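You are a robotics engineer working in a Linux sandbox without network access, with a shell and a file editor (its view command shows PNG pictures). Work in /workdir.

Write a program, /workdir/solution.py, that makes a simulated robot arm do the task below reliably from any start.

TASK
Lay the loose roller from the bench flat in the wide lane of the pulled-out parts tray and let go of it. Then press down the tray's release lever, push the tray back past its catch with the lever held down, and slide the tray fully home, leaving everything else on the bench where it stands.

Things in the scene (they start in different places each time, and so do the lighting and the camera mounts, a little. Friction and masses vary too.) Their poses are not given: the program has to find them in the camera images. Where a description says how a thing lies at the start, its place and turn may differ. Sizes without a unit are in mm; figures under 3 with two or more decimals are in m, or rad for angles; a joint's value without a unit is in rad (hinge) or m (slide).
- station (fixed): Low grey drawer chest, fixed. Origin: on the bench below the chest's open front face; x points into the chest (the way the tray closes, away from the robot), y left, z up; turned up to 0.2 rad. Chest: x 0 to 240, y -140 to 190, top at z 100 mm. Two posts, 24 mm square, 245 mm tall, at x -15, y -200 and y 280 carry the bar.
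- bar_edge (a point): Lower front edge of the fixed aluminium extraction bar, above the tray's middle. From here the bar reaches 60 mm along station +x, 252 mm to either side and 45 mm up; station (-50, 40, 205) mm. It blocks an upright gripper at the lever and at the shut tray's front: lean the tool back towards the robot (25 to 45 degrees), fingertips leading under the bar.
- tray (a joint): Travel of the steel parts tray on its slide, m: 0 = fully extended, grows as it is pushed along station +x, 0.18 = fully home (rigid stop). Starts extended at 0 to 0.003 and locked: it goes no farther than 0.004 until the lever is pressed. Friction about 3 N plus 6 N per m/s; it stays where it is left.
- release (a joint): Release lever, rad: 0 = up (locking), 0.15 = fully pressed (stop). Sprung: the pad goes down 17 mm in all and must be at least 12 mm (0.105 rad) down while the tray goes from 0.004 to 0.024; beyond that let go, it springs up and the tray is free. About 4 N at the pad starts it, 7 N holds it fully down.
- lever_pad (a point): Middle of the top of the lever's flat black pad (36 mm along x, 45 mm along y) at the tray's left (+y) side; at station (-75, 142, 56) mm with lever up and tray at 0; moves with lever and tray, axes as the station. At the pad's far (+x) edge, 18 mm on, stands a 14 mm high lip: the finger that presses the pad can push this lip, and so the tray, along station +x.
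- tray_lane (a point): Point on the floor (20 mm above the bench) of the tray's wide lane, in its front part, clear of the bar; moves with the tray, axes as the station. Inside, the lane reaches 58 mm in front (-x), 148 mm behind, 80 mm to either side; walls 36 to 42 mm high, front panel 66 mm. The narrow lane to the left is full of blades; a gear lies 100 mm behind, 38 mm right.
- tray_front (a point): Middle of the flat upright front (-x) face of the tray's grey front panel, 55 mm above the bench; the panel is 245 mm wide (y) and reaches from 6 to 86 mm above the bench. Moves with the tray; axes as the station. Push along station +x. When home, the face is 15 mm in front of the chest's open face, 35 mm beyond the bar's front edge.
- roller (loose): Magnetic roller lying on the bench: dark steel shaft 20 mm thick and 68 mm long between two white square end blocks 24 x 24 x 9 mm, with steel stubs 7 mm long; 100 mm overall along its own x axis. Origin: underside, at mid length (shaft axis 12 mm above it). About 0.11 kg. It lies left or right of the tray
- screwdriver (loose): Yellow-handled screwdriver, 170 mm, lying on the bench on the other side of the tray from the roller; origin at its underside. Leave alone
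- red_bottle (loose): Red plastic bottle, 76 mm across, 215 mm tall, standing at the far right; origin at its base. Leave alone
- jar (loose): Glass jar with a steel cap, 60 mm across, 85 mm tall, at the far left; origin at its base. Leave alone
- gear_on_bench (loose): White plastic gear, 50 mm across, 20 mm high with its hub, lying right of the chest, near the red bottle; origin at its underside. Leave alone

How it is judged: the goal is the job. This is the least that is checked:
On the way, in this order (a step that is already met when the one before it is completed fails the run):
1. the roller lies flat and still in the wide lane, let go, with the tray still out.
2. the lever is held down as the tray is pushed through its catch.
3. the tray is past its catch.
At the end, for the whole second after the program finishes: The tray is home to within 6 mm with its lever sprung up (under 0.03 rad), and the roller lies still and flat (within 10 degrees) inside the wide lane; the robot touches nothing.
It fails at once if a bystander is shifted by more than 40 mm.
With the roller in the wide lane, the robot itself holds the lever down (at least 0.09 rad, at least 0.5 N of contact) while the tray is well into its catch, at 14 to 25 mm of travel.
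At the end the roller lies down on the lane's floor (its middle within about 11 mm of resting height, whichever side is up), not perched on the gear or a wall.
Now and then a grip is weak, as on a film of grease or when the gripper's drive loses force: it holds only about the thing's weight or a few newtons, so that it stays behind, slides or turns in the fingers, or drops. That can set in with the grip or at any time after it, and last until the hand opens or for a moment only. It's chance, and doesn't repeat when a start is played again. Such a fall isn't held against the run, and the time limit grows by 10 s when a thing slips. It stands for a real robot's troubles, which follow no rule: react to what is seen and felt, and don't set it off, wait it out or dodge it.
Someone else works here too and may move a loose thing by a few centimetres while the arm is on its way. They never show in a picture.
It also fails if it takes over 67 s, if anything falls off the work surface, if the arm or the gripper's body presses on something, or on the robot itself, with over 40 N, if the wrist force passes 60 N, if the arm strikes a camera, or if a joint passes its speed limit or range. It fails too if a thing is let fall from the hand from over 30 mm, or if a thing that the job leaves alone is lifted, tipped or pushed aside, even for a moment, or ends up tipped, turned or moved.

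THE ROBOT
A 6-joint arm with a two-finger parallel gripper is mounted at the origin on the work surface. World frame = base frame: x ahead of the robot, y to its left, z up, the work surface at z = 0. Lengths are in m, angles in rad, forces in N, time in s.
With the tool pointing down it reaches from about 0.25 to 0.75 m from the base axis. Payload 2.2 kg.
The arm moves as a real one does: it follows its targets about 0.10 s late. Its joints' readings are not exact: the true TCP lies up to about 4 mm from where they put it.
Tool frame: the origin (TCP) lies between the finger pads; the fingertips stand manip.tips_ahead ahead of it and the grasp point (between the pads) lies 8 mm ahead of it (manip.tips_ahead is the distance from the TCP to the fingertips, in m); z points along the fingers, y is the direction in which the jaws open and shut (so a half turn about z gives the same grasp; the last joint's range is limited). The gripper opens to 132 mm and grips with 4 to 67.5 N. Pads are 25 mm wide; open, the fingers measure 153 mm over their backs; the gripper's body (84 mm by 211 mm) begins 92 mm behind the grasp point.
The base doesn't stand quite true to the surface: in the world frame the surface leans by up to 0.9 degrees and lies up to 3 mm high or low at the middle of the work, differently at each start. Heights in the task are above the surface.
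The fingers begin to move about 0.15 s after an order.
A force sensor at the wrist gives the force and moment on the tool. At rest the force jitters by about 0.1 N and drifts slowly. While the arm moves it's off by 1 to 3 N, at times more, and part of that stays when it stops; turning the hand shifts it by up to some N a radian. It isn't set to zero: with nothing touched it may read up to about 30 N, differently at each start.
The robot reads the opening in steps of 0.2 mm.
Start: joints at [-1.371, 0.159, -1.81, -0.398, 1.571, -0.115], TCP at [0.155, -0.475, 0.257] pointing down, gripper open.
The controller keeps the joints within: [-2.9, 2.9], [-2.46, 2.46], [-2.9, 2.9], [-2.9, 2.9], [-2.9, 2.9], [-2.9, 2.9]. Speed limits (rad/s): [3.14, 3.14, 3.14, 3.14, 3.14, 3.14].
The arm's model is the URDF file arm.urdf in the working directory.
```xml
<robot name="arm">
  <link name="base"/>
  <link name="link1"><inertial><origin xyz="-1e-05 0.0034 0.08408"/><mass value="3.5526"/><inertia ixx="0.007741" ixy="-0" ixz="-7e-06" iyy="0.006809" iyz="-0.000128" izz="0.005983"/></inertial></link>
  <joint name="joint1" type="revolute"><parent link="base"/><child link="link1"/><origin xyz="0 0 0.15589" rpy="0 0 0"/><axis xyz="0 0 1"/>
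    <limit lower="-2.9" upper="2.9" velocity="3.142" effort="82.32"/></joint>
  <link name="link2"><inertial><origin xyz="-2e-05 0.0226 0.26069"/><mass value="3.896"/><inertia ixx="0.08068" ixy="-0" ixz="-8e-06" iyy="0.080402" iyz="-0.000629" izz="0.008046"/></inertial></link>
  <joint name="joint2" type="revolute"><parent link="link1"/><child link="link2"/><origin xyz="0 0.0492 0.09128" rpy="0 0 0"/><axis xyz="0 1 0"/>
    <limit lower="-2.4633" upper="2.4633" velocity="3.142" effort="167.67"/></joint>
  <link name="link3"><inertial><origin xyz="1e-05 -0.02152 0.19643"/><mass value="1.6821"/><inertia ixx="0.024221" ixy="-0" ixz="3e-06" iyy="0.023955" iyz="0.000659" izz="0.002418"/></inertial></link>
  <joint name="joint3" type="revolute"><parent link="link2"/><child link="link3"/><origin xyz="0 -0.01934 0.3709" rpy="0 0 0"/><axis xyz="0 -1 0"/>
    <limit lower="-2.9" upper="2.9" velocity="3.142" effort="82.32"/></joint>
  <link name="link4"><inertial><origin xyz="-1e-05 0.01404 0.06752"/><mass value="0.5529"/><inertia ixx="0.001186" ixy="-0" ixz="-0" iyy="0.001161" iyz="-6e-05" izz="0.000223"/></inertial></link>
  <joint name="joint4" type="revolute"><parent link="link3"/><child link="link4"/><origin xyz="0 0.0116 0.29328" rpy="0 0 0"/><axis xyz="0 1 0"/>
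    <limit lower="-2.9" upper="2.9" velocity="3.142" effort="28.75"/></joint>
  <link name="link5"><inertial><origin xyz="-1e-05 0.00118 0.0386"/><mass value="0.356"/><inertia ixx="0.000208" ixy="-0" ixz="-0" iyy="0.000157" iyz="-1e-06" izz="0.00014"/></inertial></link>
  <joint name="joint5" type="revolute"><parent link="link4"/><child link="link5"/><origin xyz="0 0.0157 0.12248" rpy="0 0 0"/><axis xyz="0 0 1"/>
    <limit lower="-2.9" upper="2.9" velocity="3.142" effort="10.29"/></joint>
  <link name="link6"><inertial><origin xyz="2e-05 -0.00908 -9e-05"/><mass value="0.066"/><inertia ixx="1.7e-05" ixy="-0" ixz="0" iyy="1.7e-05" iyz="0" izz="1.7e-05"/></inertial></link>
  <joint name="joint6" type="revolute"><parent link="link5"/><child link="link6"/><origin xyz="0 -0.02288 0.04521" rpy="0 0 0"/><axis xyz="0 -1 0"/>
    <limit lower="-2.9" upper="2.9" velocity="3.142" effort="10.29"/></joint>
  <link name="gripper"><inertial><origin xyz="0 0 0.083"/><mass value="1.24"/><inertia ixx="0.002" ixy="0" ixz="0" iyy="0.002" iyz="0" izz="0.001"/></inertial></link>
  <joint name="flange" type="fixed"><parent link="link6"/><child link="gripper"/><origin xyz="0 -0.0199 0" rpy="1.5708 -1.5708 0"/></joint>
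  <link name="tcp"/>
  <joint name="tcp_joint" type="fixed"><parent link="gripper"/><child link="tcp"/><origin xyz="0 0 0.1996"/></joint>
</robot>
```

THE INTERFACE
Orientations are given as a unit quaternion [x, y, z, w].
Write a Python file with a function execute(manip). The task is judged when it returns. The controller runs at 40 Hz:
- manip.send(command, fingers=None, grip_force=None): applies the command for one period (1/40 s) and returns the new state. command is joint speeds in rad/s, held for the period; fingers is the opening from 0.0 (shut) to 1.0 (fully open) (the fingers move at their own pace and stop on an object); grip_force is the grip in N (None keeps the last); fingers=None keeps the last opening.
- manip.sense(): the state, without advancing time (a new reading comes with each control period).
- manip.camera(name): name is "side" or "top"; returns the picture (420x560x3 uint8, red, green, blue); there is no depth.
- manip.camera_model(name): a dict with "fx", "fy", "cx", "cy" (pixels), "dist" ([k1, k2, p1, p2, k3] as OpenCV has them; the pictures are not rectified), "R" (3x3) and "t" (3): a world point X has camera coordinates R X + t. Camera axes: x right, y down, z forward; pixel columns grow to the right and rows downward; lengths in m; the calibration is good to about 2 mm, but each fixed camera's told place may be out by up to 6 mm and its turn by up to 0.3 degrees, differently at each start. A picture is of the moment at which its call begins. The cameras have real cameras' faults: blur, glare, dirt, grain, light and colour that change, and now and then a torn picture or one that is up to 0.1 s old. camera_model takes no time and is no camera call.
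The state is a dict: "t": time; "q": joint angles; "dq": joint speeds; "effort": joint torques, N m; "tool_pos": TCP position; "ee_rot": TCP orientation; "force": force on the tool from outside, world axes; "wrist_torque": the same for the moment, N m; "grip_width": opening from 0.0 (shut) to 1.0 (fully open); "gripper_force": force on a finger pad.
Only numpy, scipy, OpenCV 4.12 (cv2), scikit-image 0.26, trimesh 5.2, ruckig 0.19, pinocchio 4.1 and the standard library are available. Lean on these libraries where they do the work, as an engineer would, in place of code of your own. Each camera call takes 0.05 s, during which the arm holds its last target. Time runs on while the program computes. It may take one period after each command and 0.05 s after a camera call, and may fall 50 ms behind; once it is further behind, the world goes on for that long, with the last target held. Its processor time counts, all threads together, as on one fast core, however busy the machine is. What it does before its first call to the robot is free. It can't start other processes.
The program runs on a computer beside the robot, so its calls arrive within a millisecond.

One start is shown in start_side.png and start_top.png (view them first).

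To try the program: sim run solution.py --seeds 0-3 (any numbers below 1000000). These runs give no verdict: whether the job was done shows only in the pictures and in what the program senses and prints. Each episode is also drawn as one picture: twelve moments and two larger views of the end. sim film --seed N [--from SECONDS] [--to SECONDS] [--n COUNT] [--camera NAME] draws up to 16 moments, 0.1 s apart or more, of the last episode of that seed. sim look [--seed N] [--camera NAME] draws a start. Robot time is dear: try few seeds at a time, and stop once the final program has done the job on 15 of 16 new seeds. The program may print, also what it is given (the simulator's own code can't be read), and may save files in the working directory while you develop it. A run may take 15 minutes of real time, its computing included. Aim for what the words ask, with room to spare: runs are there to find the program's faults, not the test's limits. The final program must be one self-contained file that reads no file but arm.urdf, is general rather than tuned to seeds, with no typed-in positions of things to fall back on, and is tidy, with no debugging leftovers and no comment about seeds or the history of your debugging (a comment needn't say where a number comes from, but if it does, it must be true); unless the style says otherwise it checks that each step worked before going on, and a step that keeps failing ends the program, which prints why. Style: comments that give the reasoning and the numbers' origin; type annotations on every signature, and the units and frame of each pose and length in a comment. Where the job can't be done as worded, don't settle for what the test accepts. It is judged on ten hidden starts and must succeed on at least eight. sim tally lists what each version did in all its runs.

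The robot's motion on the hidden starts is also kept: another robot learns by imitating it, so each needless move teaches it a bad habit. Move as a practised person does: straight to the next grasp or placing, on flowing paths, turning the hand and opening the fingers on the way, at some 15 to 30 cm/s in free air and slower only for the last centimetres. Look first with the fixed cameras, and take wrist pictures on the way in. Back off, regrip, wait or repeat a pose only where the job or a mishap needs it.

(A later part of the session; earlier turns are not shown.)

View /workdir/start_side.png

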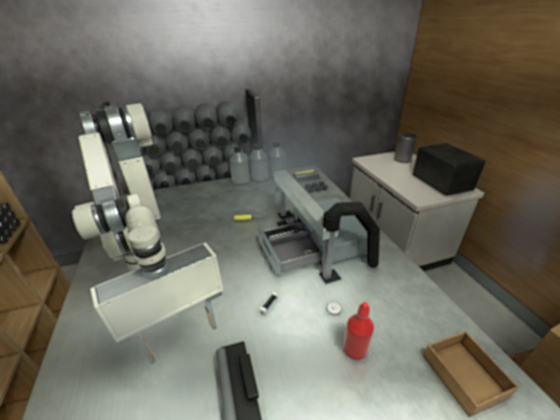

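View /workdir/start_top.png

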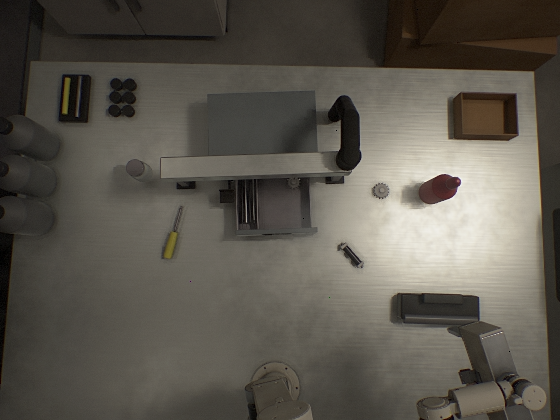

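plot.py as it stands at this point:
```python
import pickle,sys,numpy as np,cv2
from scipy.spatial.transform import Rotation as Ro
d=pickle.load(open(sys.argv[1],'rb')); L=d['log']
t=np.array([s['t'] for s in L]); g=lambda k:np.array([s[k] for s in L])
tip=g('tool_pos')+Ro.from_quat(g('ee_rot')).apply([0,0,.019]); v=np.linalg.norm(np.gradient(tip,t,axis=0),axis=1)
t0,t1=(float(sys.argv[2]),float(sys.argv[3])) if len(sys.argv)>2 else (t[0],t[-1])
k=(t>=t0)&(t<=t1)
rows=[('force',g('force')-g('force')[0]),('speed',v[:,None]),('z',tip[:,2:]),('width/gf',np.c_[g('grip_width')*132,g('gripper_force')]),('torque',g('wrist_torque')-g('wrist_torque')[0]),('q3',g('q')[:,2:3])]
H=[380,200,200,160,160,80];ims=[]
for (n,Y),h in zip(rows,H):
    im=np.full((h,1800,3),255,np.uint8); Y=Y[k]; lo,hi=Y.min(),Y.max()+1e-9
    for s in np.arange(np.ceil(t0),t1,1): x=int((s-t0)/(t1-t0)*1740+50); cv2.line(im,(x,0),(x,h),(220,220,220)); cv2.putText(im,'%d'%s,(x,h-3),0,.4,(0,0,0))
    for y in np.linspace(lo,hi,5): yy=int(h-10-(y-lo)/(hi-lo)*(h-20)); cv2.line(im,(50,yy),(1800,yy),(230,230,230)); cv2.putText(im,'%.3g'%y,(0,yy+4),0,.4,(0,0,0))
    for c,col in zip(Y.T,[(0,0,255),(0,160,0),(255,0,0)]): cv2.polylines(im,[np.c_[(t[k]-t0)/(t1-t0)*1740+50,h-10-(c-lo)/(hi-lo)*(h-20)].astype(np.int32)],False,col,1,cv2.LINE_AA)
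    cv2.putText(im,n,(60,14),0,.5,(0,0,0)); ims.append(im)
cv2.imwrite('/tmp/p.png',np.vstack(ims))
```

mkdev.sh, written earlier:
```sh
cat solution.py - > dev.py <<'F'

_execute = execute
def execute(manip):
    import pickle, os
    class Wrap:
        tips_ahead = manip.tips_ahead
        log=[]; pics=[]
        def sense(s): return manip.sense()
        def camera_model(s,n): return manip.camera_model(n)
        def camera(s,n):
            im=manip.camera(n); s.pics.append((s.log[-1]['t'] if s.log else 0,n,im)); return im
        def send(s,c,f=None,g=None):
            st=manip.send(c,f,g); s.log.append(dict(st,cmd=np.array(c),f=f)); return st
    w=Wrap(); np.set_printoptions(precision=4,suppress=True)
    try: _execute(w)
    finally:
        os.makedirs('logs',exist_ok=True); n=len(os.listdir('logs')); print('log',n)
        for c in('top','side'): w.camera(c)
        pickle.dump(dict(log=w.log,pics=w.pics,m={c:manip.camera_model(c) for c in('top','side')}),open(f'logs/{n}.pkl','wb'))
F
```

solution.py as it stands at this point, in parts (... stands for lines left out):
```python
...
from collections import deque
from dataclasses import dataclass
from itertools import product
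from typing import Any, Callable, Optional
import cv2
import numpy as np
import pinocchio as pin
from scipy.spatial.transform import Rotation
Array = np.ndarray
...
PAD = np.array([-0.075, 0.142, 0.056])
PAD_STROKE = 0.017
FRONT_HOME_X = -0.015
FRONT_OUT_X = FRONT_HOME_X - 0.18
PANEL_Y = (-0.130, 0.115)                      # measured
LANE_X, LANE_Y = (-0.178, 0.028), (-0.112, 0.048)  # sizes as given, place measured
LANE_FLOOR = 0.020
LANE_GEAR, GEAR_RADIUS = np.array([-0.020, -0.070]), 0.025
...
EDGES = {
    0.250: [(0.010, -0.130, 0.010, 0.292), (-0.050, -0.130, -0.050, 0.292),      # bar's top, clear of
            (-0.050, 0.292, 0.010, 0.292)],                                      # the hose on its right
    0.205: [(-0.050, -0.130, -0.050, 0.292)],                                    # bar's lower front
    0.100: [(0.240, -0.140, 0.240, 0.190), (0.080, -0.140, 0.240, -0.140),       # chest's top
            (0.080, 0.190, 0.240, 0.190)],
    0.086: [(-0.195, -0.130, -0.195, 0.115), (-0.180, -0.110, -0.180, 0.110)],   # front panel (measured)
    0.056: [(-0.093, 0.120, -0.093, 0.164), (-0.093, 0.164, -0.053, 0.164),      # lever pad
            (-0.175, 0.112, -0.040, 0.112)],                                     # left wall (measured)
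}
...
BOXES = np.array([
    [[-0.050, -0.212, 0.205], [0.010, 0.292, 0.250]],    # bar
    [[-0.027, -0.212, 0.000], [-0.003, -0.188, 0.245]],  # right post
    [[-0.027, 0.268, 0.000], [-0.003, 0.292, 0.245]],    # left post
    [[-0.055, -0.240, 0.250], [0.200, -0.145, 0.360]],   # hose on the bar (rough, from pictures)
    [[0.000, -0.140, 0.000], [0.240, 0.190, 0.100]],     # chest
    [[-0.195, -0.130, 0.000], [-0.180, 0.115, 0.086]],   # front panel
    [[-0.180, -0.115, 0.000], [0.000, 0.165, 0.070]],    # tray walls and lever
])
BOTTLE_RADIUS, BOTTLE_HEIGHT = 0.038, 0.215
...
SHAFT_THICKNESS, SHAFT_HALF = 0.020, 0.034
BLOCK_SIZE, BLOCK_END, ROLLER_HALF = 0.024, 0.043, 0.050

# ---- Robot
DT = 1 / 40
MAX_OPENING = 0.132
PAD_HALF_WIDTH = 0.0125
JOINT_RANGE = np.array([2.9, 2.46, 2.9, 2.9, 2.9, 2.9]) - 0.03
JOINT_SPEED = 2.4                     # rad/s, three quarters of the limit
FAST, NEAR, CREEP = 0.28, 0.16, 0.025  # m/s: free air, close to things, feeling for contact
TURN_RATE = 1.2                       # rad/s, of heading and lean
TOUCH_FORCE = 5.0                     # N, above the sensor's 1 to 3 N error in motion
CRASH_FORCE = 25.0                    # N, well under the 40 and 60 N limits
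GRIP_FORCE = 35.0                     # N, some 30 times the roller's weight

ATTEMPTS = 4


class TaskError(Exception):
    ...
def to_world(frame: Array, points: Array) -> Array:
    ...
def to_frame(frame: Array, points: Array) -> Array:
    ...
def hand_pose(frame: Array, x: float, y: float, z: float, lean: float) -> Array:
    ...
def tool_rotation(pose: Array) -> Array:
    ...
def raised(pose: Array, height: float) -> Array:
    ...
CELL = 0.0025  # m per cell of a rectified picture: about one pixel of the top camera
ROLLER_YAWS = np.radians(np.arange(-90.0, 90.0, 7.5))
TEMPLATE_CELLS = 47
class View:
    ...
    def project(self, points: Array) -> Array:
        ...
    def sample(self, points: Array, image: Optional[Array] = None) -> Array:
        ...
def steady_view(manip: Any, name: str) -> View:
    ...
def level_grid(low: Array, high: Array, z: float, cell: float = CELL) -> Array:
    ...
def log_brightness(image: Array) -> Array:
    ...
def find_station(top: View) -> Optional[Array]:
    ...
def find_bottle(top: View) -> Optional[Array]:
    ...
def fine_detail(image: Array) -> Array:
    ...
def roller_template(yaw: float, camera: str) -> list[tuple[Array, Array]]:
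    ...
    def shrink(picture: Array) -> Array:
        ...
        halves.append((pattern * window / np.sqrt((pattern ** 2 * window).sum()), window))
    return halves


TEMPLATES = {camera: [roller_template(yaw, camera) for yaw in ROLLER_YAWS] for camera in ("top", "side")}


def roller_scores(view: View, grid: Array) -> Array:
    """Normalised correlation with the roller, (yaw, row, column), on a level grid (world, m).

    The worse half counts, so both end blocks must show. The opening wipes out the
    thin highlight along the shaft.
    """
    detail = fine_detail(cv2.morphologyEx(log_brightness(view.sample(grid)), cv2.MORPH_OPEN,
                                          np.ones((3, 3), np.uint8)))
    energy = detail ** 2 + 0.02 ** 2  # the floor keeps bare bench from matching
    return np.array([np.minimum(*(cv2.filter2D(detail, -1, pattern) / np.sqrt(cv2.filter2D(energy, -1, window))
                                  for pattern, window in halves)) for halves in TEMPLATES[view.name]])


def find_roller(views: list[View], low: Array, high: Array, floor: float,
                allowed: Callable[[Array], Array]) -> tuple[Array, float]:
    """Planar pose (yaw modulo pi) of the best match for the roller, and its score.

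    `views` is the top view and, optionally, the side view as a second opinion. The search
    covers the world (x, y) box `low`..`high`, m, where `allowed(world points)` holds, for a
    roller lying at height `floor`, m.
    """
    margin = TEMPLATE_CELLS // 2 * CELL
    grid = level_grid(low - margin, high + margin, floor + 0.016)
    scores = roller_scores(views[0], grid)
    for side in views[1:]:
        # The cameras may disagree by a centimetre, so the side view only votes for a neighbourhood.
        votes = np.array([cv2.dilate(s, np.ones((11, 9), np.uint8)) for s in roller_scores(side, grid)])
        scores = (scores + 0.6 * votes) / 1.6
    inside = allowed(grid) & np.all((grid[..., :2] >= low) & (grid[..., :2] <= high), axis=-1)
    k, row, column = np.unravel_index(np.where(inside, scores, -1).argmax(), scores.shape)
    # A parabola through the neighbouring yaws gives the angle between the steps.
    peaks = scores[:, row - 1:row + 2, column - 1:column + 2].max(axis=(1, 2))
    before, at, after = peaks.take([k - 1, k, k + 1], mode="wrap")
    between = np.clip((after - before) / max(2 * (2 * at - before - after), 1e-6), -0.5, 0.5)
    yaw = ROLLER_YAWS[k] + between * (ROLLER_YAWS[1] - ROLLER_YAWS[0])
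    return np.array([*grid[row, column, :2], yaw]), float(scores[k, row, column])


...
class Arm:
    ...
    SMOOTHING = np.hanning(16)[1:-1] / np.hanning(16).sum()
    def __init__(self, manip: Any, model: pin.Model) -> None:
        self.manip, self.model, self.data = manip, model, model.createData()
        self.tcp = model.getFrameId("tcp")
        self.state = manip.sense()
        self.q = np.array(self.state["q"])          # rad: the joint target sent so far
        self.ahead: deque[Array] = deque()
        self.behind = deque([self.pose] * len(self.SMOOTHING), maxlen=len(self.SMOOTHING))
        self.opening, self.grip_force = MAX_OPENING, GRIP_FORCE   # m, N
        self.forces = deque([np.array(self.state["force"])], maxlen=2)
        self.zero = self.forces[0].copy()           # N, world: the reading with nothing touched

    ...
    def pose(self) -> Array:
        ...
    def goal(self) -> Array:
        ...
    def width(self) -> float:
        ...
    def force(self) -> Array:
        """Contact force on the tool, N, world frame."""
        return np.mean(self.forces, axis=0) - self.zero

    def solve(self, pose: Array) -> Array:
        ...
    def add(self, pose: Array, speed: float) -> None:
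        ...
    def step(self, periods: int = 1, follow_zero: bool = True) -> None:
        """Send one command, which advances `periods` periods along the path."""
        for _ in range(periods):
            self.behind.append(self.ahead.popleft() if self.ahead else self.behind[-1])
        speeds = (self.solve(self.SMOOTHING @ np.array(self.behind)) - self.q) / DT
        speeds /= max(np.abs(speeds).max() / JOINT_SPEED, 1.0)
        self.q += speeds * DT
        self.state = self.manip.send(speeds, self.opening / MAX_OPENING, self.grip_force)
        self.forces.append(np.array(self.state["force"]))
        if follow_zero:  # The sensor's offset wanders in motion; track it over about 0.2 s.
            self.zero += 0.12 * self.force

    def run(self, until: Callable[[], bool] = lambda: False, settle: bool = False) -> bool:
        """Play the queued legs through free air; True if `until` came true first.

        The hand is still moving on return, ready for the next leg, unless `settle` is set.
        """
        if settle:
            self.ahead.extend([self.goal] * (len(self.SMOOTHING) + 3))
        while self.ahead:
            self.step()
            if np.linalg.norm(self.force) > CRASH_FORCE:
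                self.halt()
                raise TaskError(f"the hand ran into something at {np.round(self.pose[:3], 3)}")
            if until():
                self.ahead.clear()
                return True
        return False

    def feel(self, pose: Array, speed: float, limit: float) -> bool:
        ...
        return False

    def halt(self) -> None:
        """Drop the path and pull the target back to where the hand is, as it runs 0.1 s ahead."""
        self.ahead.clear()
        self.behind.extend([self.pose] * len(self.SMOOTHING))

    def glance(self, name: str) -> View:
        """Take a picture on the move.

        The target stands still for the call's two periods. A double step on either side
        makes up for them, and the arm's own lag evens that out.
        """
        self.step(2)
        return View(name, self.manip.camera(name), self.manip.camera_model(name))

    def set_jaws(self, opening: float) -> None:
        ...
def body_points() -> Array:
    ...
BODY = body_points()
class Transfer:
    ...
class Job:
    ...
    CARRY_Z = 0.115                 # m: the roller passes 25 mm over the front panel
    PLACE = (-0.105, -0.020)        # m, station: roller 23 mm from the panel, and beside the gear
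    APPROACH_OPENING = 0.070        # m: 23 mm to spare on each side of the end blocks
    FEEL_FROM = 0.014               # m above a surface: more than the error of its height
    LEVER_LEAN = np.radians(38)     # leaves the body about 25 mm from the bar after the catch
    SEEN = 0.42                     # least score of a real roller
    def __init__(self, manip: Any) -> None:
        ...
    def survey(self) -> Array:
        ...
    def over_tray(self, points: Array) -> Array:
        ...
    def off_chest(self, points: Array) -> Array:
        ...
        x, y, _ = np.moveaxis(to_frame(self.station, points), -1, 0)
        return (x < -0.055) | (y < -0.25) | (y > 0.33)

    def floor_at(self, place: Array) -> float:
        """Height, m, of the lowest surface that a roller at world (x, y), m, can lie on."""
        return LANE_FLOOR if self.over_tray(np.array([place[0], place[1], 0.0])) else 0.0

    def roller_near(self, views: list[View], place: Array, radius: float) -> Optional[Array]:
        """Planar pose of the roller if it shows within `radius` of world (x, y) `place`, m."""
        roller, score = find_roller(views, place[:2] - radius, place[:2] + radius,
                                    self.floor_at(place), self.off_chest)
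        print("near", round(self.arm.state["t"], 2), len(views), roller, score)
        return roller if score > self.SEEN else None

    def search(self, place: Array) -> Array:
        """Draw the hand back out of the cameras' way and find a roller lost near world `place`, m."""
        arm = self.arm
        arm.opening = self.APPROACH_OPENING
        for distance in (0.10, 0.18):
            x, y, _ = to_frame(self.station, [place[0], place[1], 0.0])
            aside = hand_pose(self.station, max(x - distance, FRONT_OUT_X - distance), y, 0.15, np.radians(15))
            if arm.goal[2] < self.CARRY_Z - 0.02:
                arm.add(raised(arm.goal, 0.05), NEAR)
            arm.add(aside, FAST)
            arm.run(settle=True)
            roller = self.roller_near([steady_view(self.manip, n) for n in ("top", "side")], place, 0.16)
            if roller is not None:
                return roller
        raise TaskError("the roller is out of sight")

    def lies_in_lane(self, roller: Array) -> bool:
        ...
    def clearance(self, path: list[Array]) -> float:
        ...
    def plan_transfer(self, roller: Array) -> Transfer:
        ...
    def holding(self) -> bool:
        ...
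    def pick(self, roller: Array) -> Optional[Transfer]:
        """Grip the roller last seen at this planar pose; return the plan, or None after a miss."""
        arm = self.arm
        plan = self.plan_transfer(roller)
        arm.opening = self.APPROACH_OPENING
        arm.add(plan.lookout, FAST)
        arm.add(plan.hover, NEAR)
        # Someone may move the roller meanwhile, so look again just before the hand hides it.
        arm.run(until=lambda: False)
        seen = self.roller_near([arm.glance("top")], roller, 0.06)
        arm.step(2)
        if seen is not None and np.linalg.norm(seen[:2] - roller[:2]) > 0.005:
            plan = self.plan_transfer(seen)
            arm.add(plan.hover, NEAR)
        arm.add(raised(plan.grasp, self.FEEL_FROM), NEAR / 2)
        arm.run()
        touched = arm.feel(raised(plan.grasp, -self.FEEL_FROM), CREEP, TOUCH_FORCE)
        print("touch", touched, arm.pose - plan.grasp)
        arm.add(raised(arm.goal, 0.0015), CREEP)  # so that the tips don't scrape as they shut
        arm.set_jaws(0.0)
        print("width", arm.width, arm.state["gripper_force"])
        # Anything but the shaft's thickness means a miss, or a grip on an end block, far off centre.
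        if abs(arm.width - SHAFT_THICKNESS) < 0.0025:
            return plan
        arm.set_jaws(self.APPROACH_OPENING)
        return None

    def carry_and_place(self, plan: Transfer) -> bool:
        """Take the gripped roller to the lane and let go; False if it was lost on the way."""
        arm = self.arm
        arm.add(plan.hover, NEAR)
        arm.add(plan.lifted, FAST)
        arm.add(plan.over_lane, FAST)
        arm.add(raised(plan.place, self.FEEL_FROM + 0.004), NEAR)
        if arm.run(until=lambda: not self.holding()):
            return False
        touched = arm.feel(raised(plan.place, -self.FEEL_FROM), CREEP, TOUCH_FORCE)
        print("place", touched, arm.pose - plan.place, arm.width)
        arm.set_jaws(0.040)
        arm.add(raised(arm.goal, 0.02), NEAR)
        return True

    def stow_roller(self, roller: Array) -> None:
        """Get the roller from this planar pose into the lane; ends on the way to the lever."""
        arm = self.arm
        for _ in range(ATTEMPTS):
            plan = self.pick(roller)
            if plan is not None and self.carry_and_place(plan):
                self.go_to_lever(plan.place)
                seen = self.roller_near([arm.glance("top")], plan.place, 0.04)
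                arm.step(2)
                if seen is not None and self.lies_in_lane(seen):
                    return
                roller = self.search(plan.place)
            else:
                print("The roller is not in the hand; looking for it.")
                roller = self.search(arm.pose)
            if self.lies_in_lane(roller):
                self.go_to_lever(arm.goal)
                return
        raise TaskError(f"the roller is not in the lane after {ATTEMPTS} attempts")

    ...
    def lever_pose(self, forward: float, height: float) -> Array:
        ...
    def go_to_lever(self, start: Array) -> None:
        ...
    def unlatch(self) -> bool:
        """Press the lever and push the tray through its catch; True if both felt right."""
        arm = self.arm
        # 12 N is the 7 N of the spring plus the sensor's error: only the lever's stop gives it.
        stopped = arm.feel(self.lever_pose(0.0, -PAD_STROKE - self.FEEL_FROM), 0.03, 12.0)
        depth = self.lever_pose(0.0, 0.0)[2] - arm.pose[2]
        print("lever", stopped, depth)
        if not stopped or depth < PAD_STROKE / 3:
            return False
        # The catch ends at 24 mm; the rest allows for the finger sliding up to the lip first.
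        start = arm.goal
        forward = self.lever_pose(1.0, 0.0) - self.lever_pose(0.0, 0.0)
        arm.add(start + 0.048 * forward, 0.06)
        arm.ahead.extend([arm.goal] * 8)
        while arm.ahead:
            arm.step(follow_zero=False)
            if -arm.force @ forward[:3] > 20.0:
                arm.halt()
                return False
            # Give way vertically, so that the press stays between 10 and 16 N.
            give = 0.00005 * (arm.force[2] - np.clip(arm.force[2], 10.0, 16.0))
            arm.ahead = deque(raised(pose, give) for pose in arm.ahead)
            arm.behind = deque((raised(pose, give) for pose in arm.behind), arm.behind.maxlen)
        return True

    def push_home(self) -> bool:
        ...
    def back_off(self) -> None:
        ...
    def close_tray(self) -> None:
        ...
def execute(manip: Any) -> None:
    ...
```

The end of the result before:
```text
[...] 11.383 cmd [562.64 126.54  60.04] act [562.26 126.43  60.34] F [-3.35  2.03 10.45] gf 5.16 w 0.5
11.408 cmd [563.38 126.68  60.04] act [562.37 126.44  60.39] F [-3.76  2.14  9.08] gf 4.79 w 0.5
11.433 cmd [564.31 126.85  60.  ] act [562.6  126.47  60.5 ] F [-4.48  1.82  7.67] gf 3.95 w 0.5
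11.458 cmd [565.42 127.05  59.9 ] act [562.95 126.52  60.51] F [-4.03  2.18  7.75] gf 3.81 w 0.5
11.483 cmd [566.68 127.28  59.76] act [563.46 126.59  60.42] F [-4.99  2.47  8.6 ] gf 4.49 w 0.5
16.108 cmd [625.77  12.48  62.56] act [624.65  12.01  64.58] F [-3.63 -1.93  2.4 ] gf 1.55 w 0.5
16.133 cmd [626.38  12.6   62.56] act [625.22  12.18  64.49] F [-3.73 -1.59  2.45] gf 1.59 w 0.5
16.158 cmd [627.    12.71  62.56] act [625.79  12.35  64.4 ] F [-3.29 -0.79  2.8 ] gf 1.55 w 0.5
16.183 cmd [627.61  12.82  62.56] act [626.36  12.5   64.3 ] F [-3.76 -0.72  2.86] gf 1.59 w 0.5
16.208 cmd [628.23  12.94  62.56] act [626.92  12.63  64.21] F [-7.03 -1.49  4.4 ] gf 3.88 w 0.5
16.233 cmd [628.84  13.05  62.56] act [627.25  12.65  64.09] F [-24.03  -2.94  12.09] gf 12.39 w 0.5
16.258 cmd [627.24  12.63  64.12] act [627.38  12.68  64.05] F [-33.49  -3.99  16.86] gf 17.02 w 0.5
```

```bash
cd /workdir; python3 - <<'E'
s=open('solution.py').read()
def rep(a,b):
    global s
    assert s.count(a)==1,a
    s=s.replace(a,b)
def between(a,b,new):
    global s
    i=s.index(a); j=s.index(b,i); s=s[:i]+new+s[j:]
rep("FAST, NEAR, CREEP = 0.28, 0.16, 0.025  # m/s: free air, close to things, feeling for contact",
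"FAST, NEAR = 0.28, 0.16               # m/s: in free air, and close to things\nCREEP = 0.016                         # m/s: feeling for a hard surface (the arm gives 15 N/mm)")
rep("TOUCH_FORCE = 5.0 ","TOUCH_FORCE = 4.0 ")
# yaw subset
rep("def roller_scores(view: View, grid: Array) -> Array:","def roller_scores(view: View, grid: Array, steps: Array) -> Array:")
rep('''on a level grid (world, m).

    The worse half''','''on a level grid (world, m).

    `steps` picks the yaws from ROLLER_YAWS. The worse half''')
rep("for pattern, window in halves)) for halves in TEMPLATES[view.name]])","for pattern, window in TEMPLATES[view.name][k])) for k in steps])")
rep("allowed: Callable[[Array], Array]) -> tuple","allowed: Callable[[Array], Array], yaw: Optional[float] = None) -> tuple")
rep("roller lying at height `floor`, m.\n","roller lying at height `floor`, m. Given a world `yaw`, it tries only 30 degrees either\n    way, which is quick enough to do on the move.\n")
rep("    scores = roller_scores(views[0], grid)\n","""    pitch = ROLLER_YAWS[1] - ROLLER_YAWS[0]
    steps = np.arange(len(ROLLER_YAWS))
    if yaw is not None:
        steps = (round((yaw - ROLLER_YAWS[0]) / pitch) + np.arange(-4, 5)) % len(ROLLER_YAWS)
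    scores = roller_scores(views[0], grid, steps)
""")
rep("roller_scores(side, grid)","roller_scores(side, grid, steps)")
rep("""    yaw = ROLLER_YAWS[k] + between * (ROLLER_YAWS[1] - ROLLER_YAWS[0])
    return np.array([*grid[row, column, :2], yaw]), float""","""    return np.array([*grid[row, column, :2], ROLLER_YAWS[steps[k]] + between * pitch]), float""")
rep("""        self.forces = deque([np.array(self.state["force"])], maxlen=2)
        self.zero = self.forces[0].copy()           # N""","""        self.targets = deque([self.pose] * 8, maxlen=8)           # hand poses sent, newest last
        self.zero = np.array(self.state["force"])   # N""")
rep("np.mean(self.forces, axis=0) - self.zero",'self.state["force"] - self.zero')
rep("""        speeds = (self.solve(self.SMOOTHING @ np.array(self.behind)) - self.q) / DT""","""        self.targets.append(self.SMOOTHING @ np.array(self.behind))
        speeds = (self.solve(self.targets[-1]) - self.q) / DT""")
rep("""        self.forces.append(np.array(self.state["force"]))\n""","")
rep("""            if until():
                self.ahead.clear()
""","""            if until():
""")
between("    def feel(","    def glance(",'''    def feel(self, pose: Array, speed: float, limit: float, hold: bool = False) -> bool:
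        """Move towards a hand pose until the force against the motion passes `limit`, N.

        True if it did; the hand then rests lightly on what it met, or with `hold` keeps
        pressing. The sensor is zeroed while the speed of the leg before dies away.
        """
        direction = pose[:3] - self.goal[:3]
        direction /= np.linalg.norm(direction)
        self.add(pose, speed)
        self.ahead.extend([pose] * len(self.SMOOTHING))
        for count in range(len(self.ahead)):
            braking = count < len(self.SMOOTHING)
            self.step(follow_zero=braking)
            if -self.force @ direction > limit + 3.0 * braking or np.linalg.norm(self.force) > CRASH_FORCE:
                self.halt(4 if hold else 7)
                return True
        return False

    def halt(self, rewind: int = 7) -> None:
        """Drop the path and take the target back by `rewind` periods.

        The target leads the hand by four periods, so going back further unloads a contact.
        """
        self.ahead.clear()
        self.behind.extend([self.targets[-1 - rewind]] * len(self.SMOOTHING))
        for _ in range(3):
            self.step(follow_zero=False)

''')
rep("""        self.step(2)
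        return View(name, self.manip.camera(name), self.manip.camera_model(name))""","""        self.step(2)
        view = View(name, self.manip.camera(name), self.manip.camera_model(name))
        self.step(2)
        return view""")
rep('''place: Array, radius: float) -> Optional[Array]:''','''place: Array, radius: float, yaw: Optional[float] = None) -> Optional[Array]:''')
rep("self.floor_at(place), self.off_chest)","self.floor_at(place), self.off_chest, yaw)")
rep("""        arm.run(until=lambda: False)
        seen = self.roller_near([arm.glance("top")], roller, 0.06)
        arm.step(2)
        if seen is not None and np.linalg.norm(seen[:2] - roller[:2]) > 0.005:
            plan = self.plan_transfer(seen)
""","""        arm.run(until=lambda: self.about_to_hide(roller))
        print("dist", np.linalg.norm(arm.pose[:3] - plan.grasp[:3]))
        seen = self.roller_near([arm.glance("top")], roller, 0.06, roller[2])
        if seen is not None and np.linalg.norm(seen[:2] - roller[:2]) > 0.005:
            print("MOVED")
            plan = self.plan_transfer(seen)
            arm.ahead.clear()
""")
rep("""plan.place, 0.04)
                arm.step(2)
""","""plan.place, 0.04, plan.place[3])
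""")
rep("""        if arm.run(until=lambda: not self.holding()):
""","""        if arm.run(until=lambda: not self.holding()):
            arm.ahead.clear()
""")
rep("0.03, 12.0)","0.03, 12.0, hold=True)")
rep("    def search(",'''    def about_to_hide(self, roller: Array) -> bool:
        """Whether the hand is about to come between the top camera and a roller at this planar pose."""
        model = self.manip.camera_model("top")
        eye = -np.asarray(model["R"]).T @ model["t"]
        pose = self.arm.targets[-1]
        rays = BODY @ tool_rotation(pose).T + pose[:3] - eye
        covered = to_frame(roller, eye - rays * eye[2] / rays[:, 2:])
        return bool(np.any((np.abs(covered[:, 0]) < ROLLER_HALF + 0.01) & (np.abs(covered[:, 1]) < 0.03)))

    def search(''')
open('solution.py','w').write(s)
E
sh mkdev.sh; sim run dev.py --seeds 2-7 | grep -v drawn
```

```text
seed 2: ran (22.13 s, 1.01 s of it while the program computed)
  peaks (forces smoothed over 0.04 s; joint_speed as a share of its limit): {'wrist_N': 25.03, 'joint_speed': 0.39}; upsets: ['roller was moved 19 mm at 4.4 s']
  printed:
    survey [ 0.6683 -0.0951 -0.168 ] [ 0.635  -0.4932] [0.5525 0.365  0.3698] 0.5840962529182434
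    dist 0.18043113446639325
    near 4.63 1 [0.57   0.3575 0.3469] 0.5790191292762756
    MOVED
    touch True [0.001  0.0006 0.0041 0.0008 0.0039]
    width 0.01938313689936537 35.248316386541774
    place True [ 0.0009 -0.0007 -0.0006 -0.0008  0.0044] 0.01938313689936537
    near 13.06 1 [ 0.5589 -0.0923 -0.2172] 0.6307082772254944
    lever True 0.01697496589862673
    home True 0.0013338467816617072
    The roller is in the lane and the tray is home.
    log 34283
seed 3: ran (22.63 s, 0.83 s of it while the program computed)
  peaks (forces smoothed over 0.04 s; joint_speed as a share of its limit): {'wrist_N': 20.48, 'joint_speed': 0.49}; upsets: ['roller was moved 25 mm at 3.9 s']
  printed:
    survey [ 0.624  -0.0437  0.042 ] [ 0.6224 -0.497 ] [0.53   0.3825 0.2842] 0.47684386372566223
    dist 0.17291647923208733
    near 4.51 1 [0.5175 0.405  0.2925] 0.5967844128608704
    MOVED
    touch True [ 0.0009  0.0006 -0.0004 -0.0003  0.0036]
    width 0.01938313689936537 35.570581183828835
    place True [ 0.0007 -0.0005 -0.0022 -0.0004  0.0036] 0.01938313689936537
    near 13.23 1 [ 0.5199 -0.0706  0.034 ] 0.7968617677688599
    lever True 0.01960789705214703
    home True -0.0016004710289377437
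    The roller is in the lane and the tray is home.
    log 87494
seed 4: ran (19.48 s, 1.26 s of it while the program computed)
  peaks (forces smoothed over 0.04 s; joint_speed as a share of its limit): {'wrist_N': 21.69, 'joint_speed': 0.34}
  printed:
    survey [ 0.6849 -0.0352 -0.182 ] [ 0.598  -0.4561] [ 0.5    -0.2375  0.153 ] 0.7576532363891602
    dist 0.14107131628192657
    near 3.23 1 [ 0.5    -0.2375  0.1458] 0.8050107359886169
    touch True [ 0.0009 -0.0006  0.0048  0.0001  0.0028]
    width 0.01938313689936537 34.63227789849043
    place True [0.0013 0.0005 0.0039 0.0012 0.0049] 0.01938313689936537
    near 10.01 1 [ 0.578  -0.0334 -0.1993] 0.7052679061889648
    lever True 0.016178745550976897
    home True -0.005119752672344831
    The roller is in the lane and the tray is home.
    log 24264
seed 5: ran (20.32 s, 1.07 s of it while the program computed)
  peaks (forces smoothed over 0.04 s; joint_speed as a share of its limit): {'wrist_N': 25.01, 'joint_speed': 0.29}
  printed:
    survey [ 0.6446  0.0983 -0.098 ] [ 0.6125 -0.4386] [ 0.475  -0.2475  0.1379] 0.7248378396034241
    dist 0.143134568109502
    near 2.99 1 [ 0.4775 -0.2475  0.1303] 0.7365542650222778
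    touch True [ 0.0009 -0.0006 -0.0033  0.0008  0.0027]
    width 0.01938313689936537 35.247912081158574
    place True [ 0.0011  0.      0.0012 -0.0002  0.0043] 0.01938313689936537
    near 10.94 1 [ 0.5381  0.0911 -0.1261] 0.7922399640083313
    lever True 0.015376952336982538
    home True -0.003759092938065249
    The roller is in the lane and the tray is home.
    log 86604
seed 6: ran (18.57 s, 1.02 s of it while the program computed)
  peaks (forces smoothed over 0.04 s; joint_speed as a share of its limit): {'wrist_N': 22.91, 'joint_speed': 0.47}
  printed:
    survey [ 0.6618 -0.141  -0.056 ] [ 0.5627 -0.4465] [ 0.385  -0.2675 -0.5612] 0.7895801067352295
    dist 0.1970609224458999
    near 2.44 1 [ 0.385  -0.2675 -0.5498] 0.8141190409660339
    touch True [ 0.0008 -0.0007  0.0042 -0.0001  0.0039]
    width 0.01938313689936537 34.99959647655487
    place True [ 0.0011 -0.0003  0.0033  0.0005  0.0041] 0.01938313689936537
    near 9.47 1 [ 0.5558 -0.1526 -0.0527] 0.747728168964386
    lever True 0.015631729678310613
    home True 0.00025927461905884963
    The roller is in the lane and the tray is home.
    log 61804
seed 7: ran (20.05 s, 1.6 s of it while the program computed)
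  peaks (forces smoothed over 0.04 s; joint_speed as a share of its limit): {'wrist_N': 22.87, 'joint_speed': 0.4}
  printed:
    survey [ 0.6362 -0.0491 -0.112 ] [ 0.5824 -0.4853] [ 0.455  -0.26    0.1554] 0.8098435401916504
    dist 0.14204227455812754
    near 3.45 1 [ 0.455  -0.26    0.1587] 0.8340400457382202
    touch True [ 0.0008 -0.0007 -0.0017  0.0008  0.0025]
    width 0.01938313689936537 35.45824921857207
    place True [ 0.001  -0.0001  0.0016  0.0003  0.0041] 0.01938313689936537
    near 10.8 1 [ 0.5271 -0.0572 -0.1303] 0.8303942084312439
    lever True 0.014800538079160035
    home True -0.002086188265624369
    The roller is in the lane and the tray is home.
    log 13866
6 run
```

```bash
cd /workdir; cat > an.py <<'E'
import pickle,numpy as np,cv2,solution as S
from scipy.spatial.transform import Rotation as Ro
np.set_printoptions(precision=3,suppress=True)
o=[]
for n,st,r,tu in[('34283',[.6683,-.0951,-.168],[.5525,.365],4.4),('87494',[.624,-.0437,.042],[.53,.3825],3.9),('24264',[.6849,-.0352,-.182],[.5,-.2375],0),('86604',[.6446,.0983,-.098],[.475,-.2475],0),('61804',[.6618,-.141,-.056],[.385,-.2675],0),('13866',[.6362,-.0491,-.112],[.455,-.26],0)]:
    d=pickle.load(open(f'logs/{n}.pkl','rb'));L=d['log'];g=lambda k:np.array([s[k] for s in L]);t=g('t')
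    R=Ro.from_quat(g('ee_rot')); c=S.to_frame(np.array(st),g('tool_pos')+R.apply([.0125,0,.019])); gf=g('gripper_force')
    k=np.where((t>t[-1]-4.6)&(gf>.5)&(c[:,1]<.05))[0][0]; k2=c[:,0].argmax() if 0 else np.where(t>t[-1]-2)[0][c[t>t[-1]-2,0].argmax()]
    F=np.linalg.norm(g('force')-g('force')[0],axis=1)
    print(n,'travel at contact %.1f'%(180-(c[k2,0]-c[k,0])*1000),'peak at',t[F.argmax()],t[-1],'minq3',g('q')[:,2].min(),'gaps',[(round(a,2),round(b,3)) for a,b in zip(t.tolist(),np.diff(t).tolist()) if b>.03])
    if tu: i=np.searchsorted(t,tu); print('  upset dist',np.linalg.norm(g('tool_pos')[i]-[*r,0]),np.linalg.norm(g('tool_pos')[i,:2]-r))
    o.append(np.vstack([p[2][100:400,60:480] for p in d['pics'][6:8]]))
cv2.imwrite('/tmp/a.png',np.vstack([np.hstack(o[:3]),np.hstack(o[3:])])[...,::-1])
E
python3 an.py; python3 plot.py logs/34283.pkl
```

View /tmp/a.png

View /tmp/p.png

```text
34283 travel at contact 39.4 peak at 20.0333 20.7333 minq3 -2.5696118679899955 gaps [(4.56, 0.075), (12.98, 0.075)]
  upset dist 0.2222838885460863 0.16174233616974992
87494 travel at contact 37.0 peak at 20.4833 21.2333 minq3 -2.700028630751172 gaps [(4.43, 0.075), (13.16, 0.075)]
  upset dist 0.2974381026422375 0.2485783996981042
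24264 travel at contact 38.0 peak at 17.3833 18.0333 minq3 -2.4391509733212495 gaps [(3.16, 0.075), (9.93, 0.075)]
86604 travel at contact 39.2 peak at 5.2667 18.9167 minq3 -2.4986987416816673 gaps [(2.92, 0.075), (10.87, 0.075)]
61804 travel at contact 31.6 peak at 16.4917 17.1667 minq3 -2.5994265376198267 gaps [(2.37, 0.075), (9.39, 0.075)]
13866 travel at contact 42.6 peak at 5.625 18.65 minq3 -2.633395594806765 gaps [(3.38, 0.075), (10.72, 0.075)]
```

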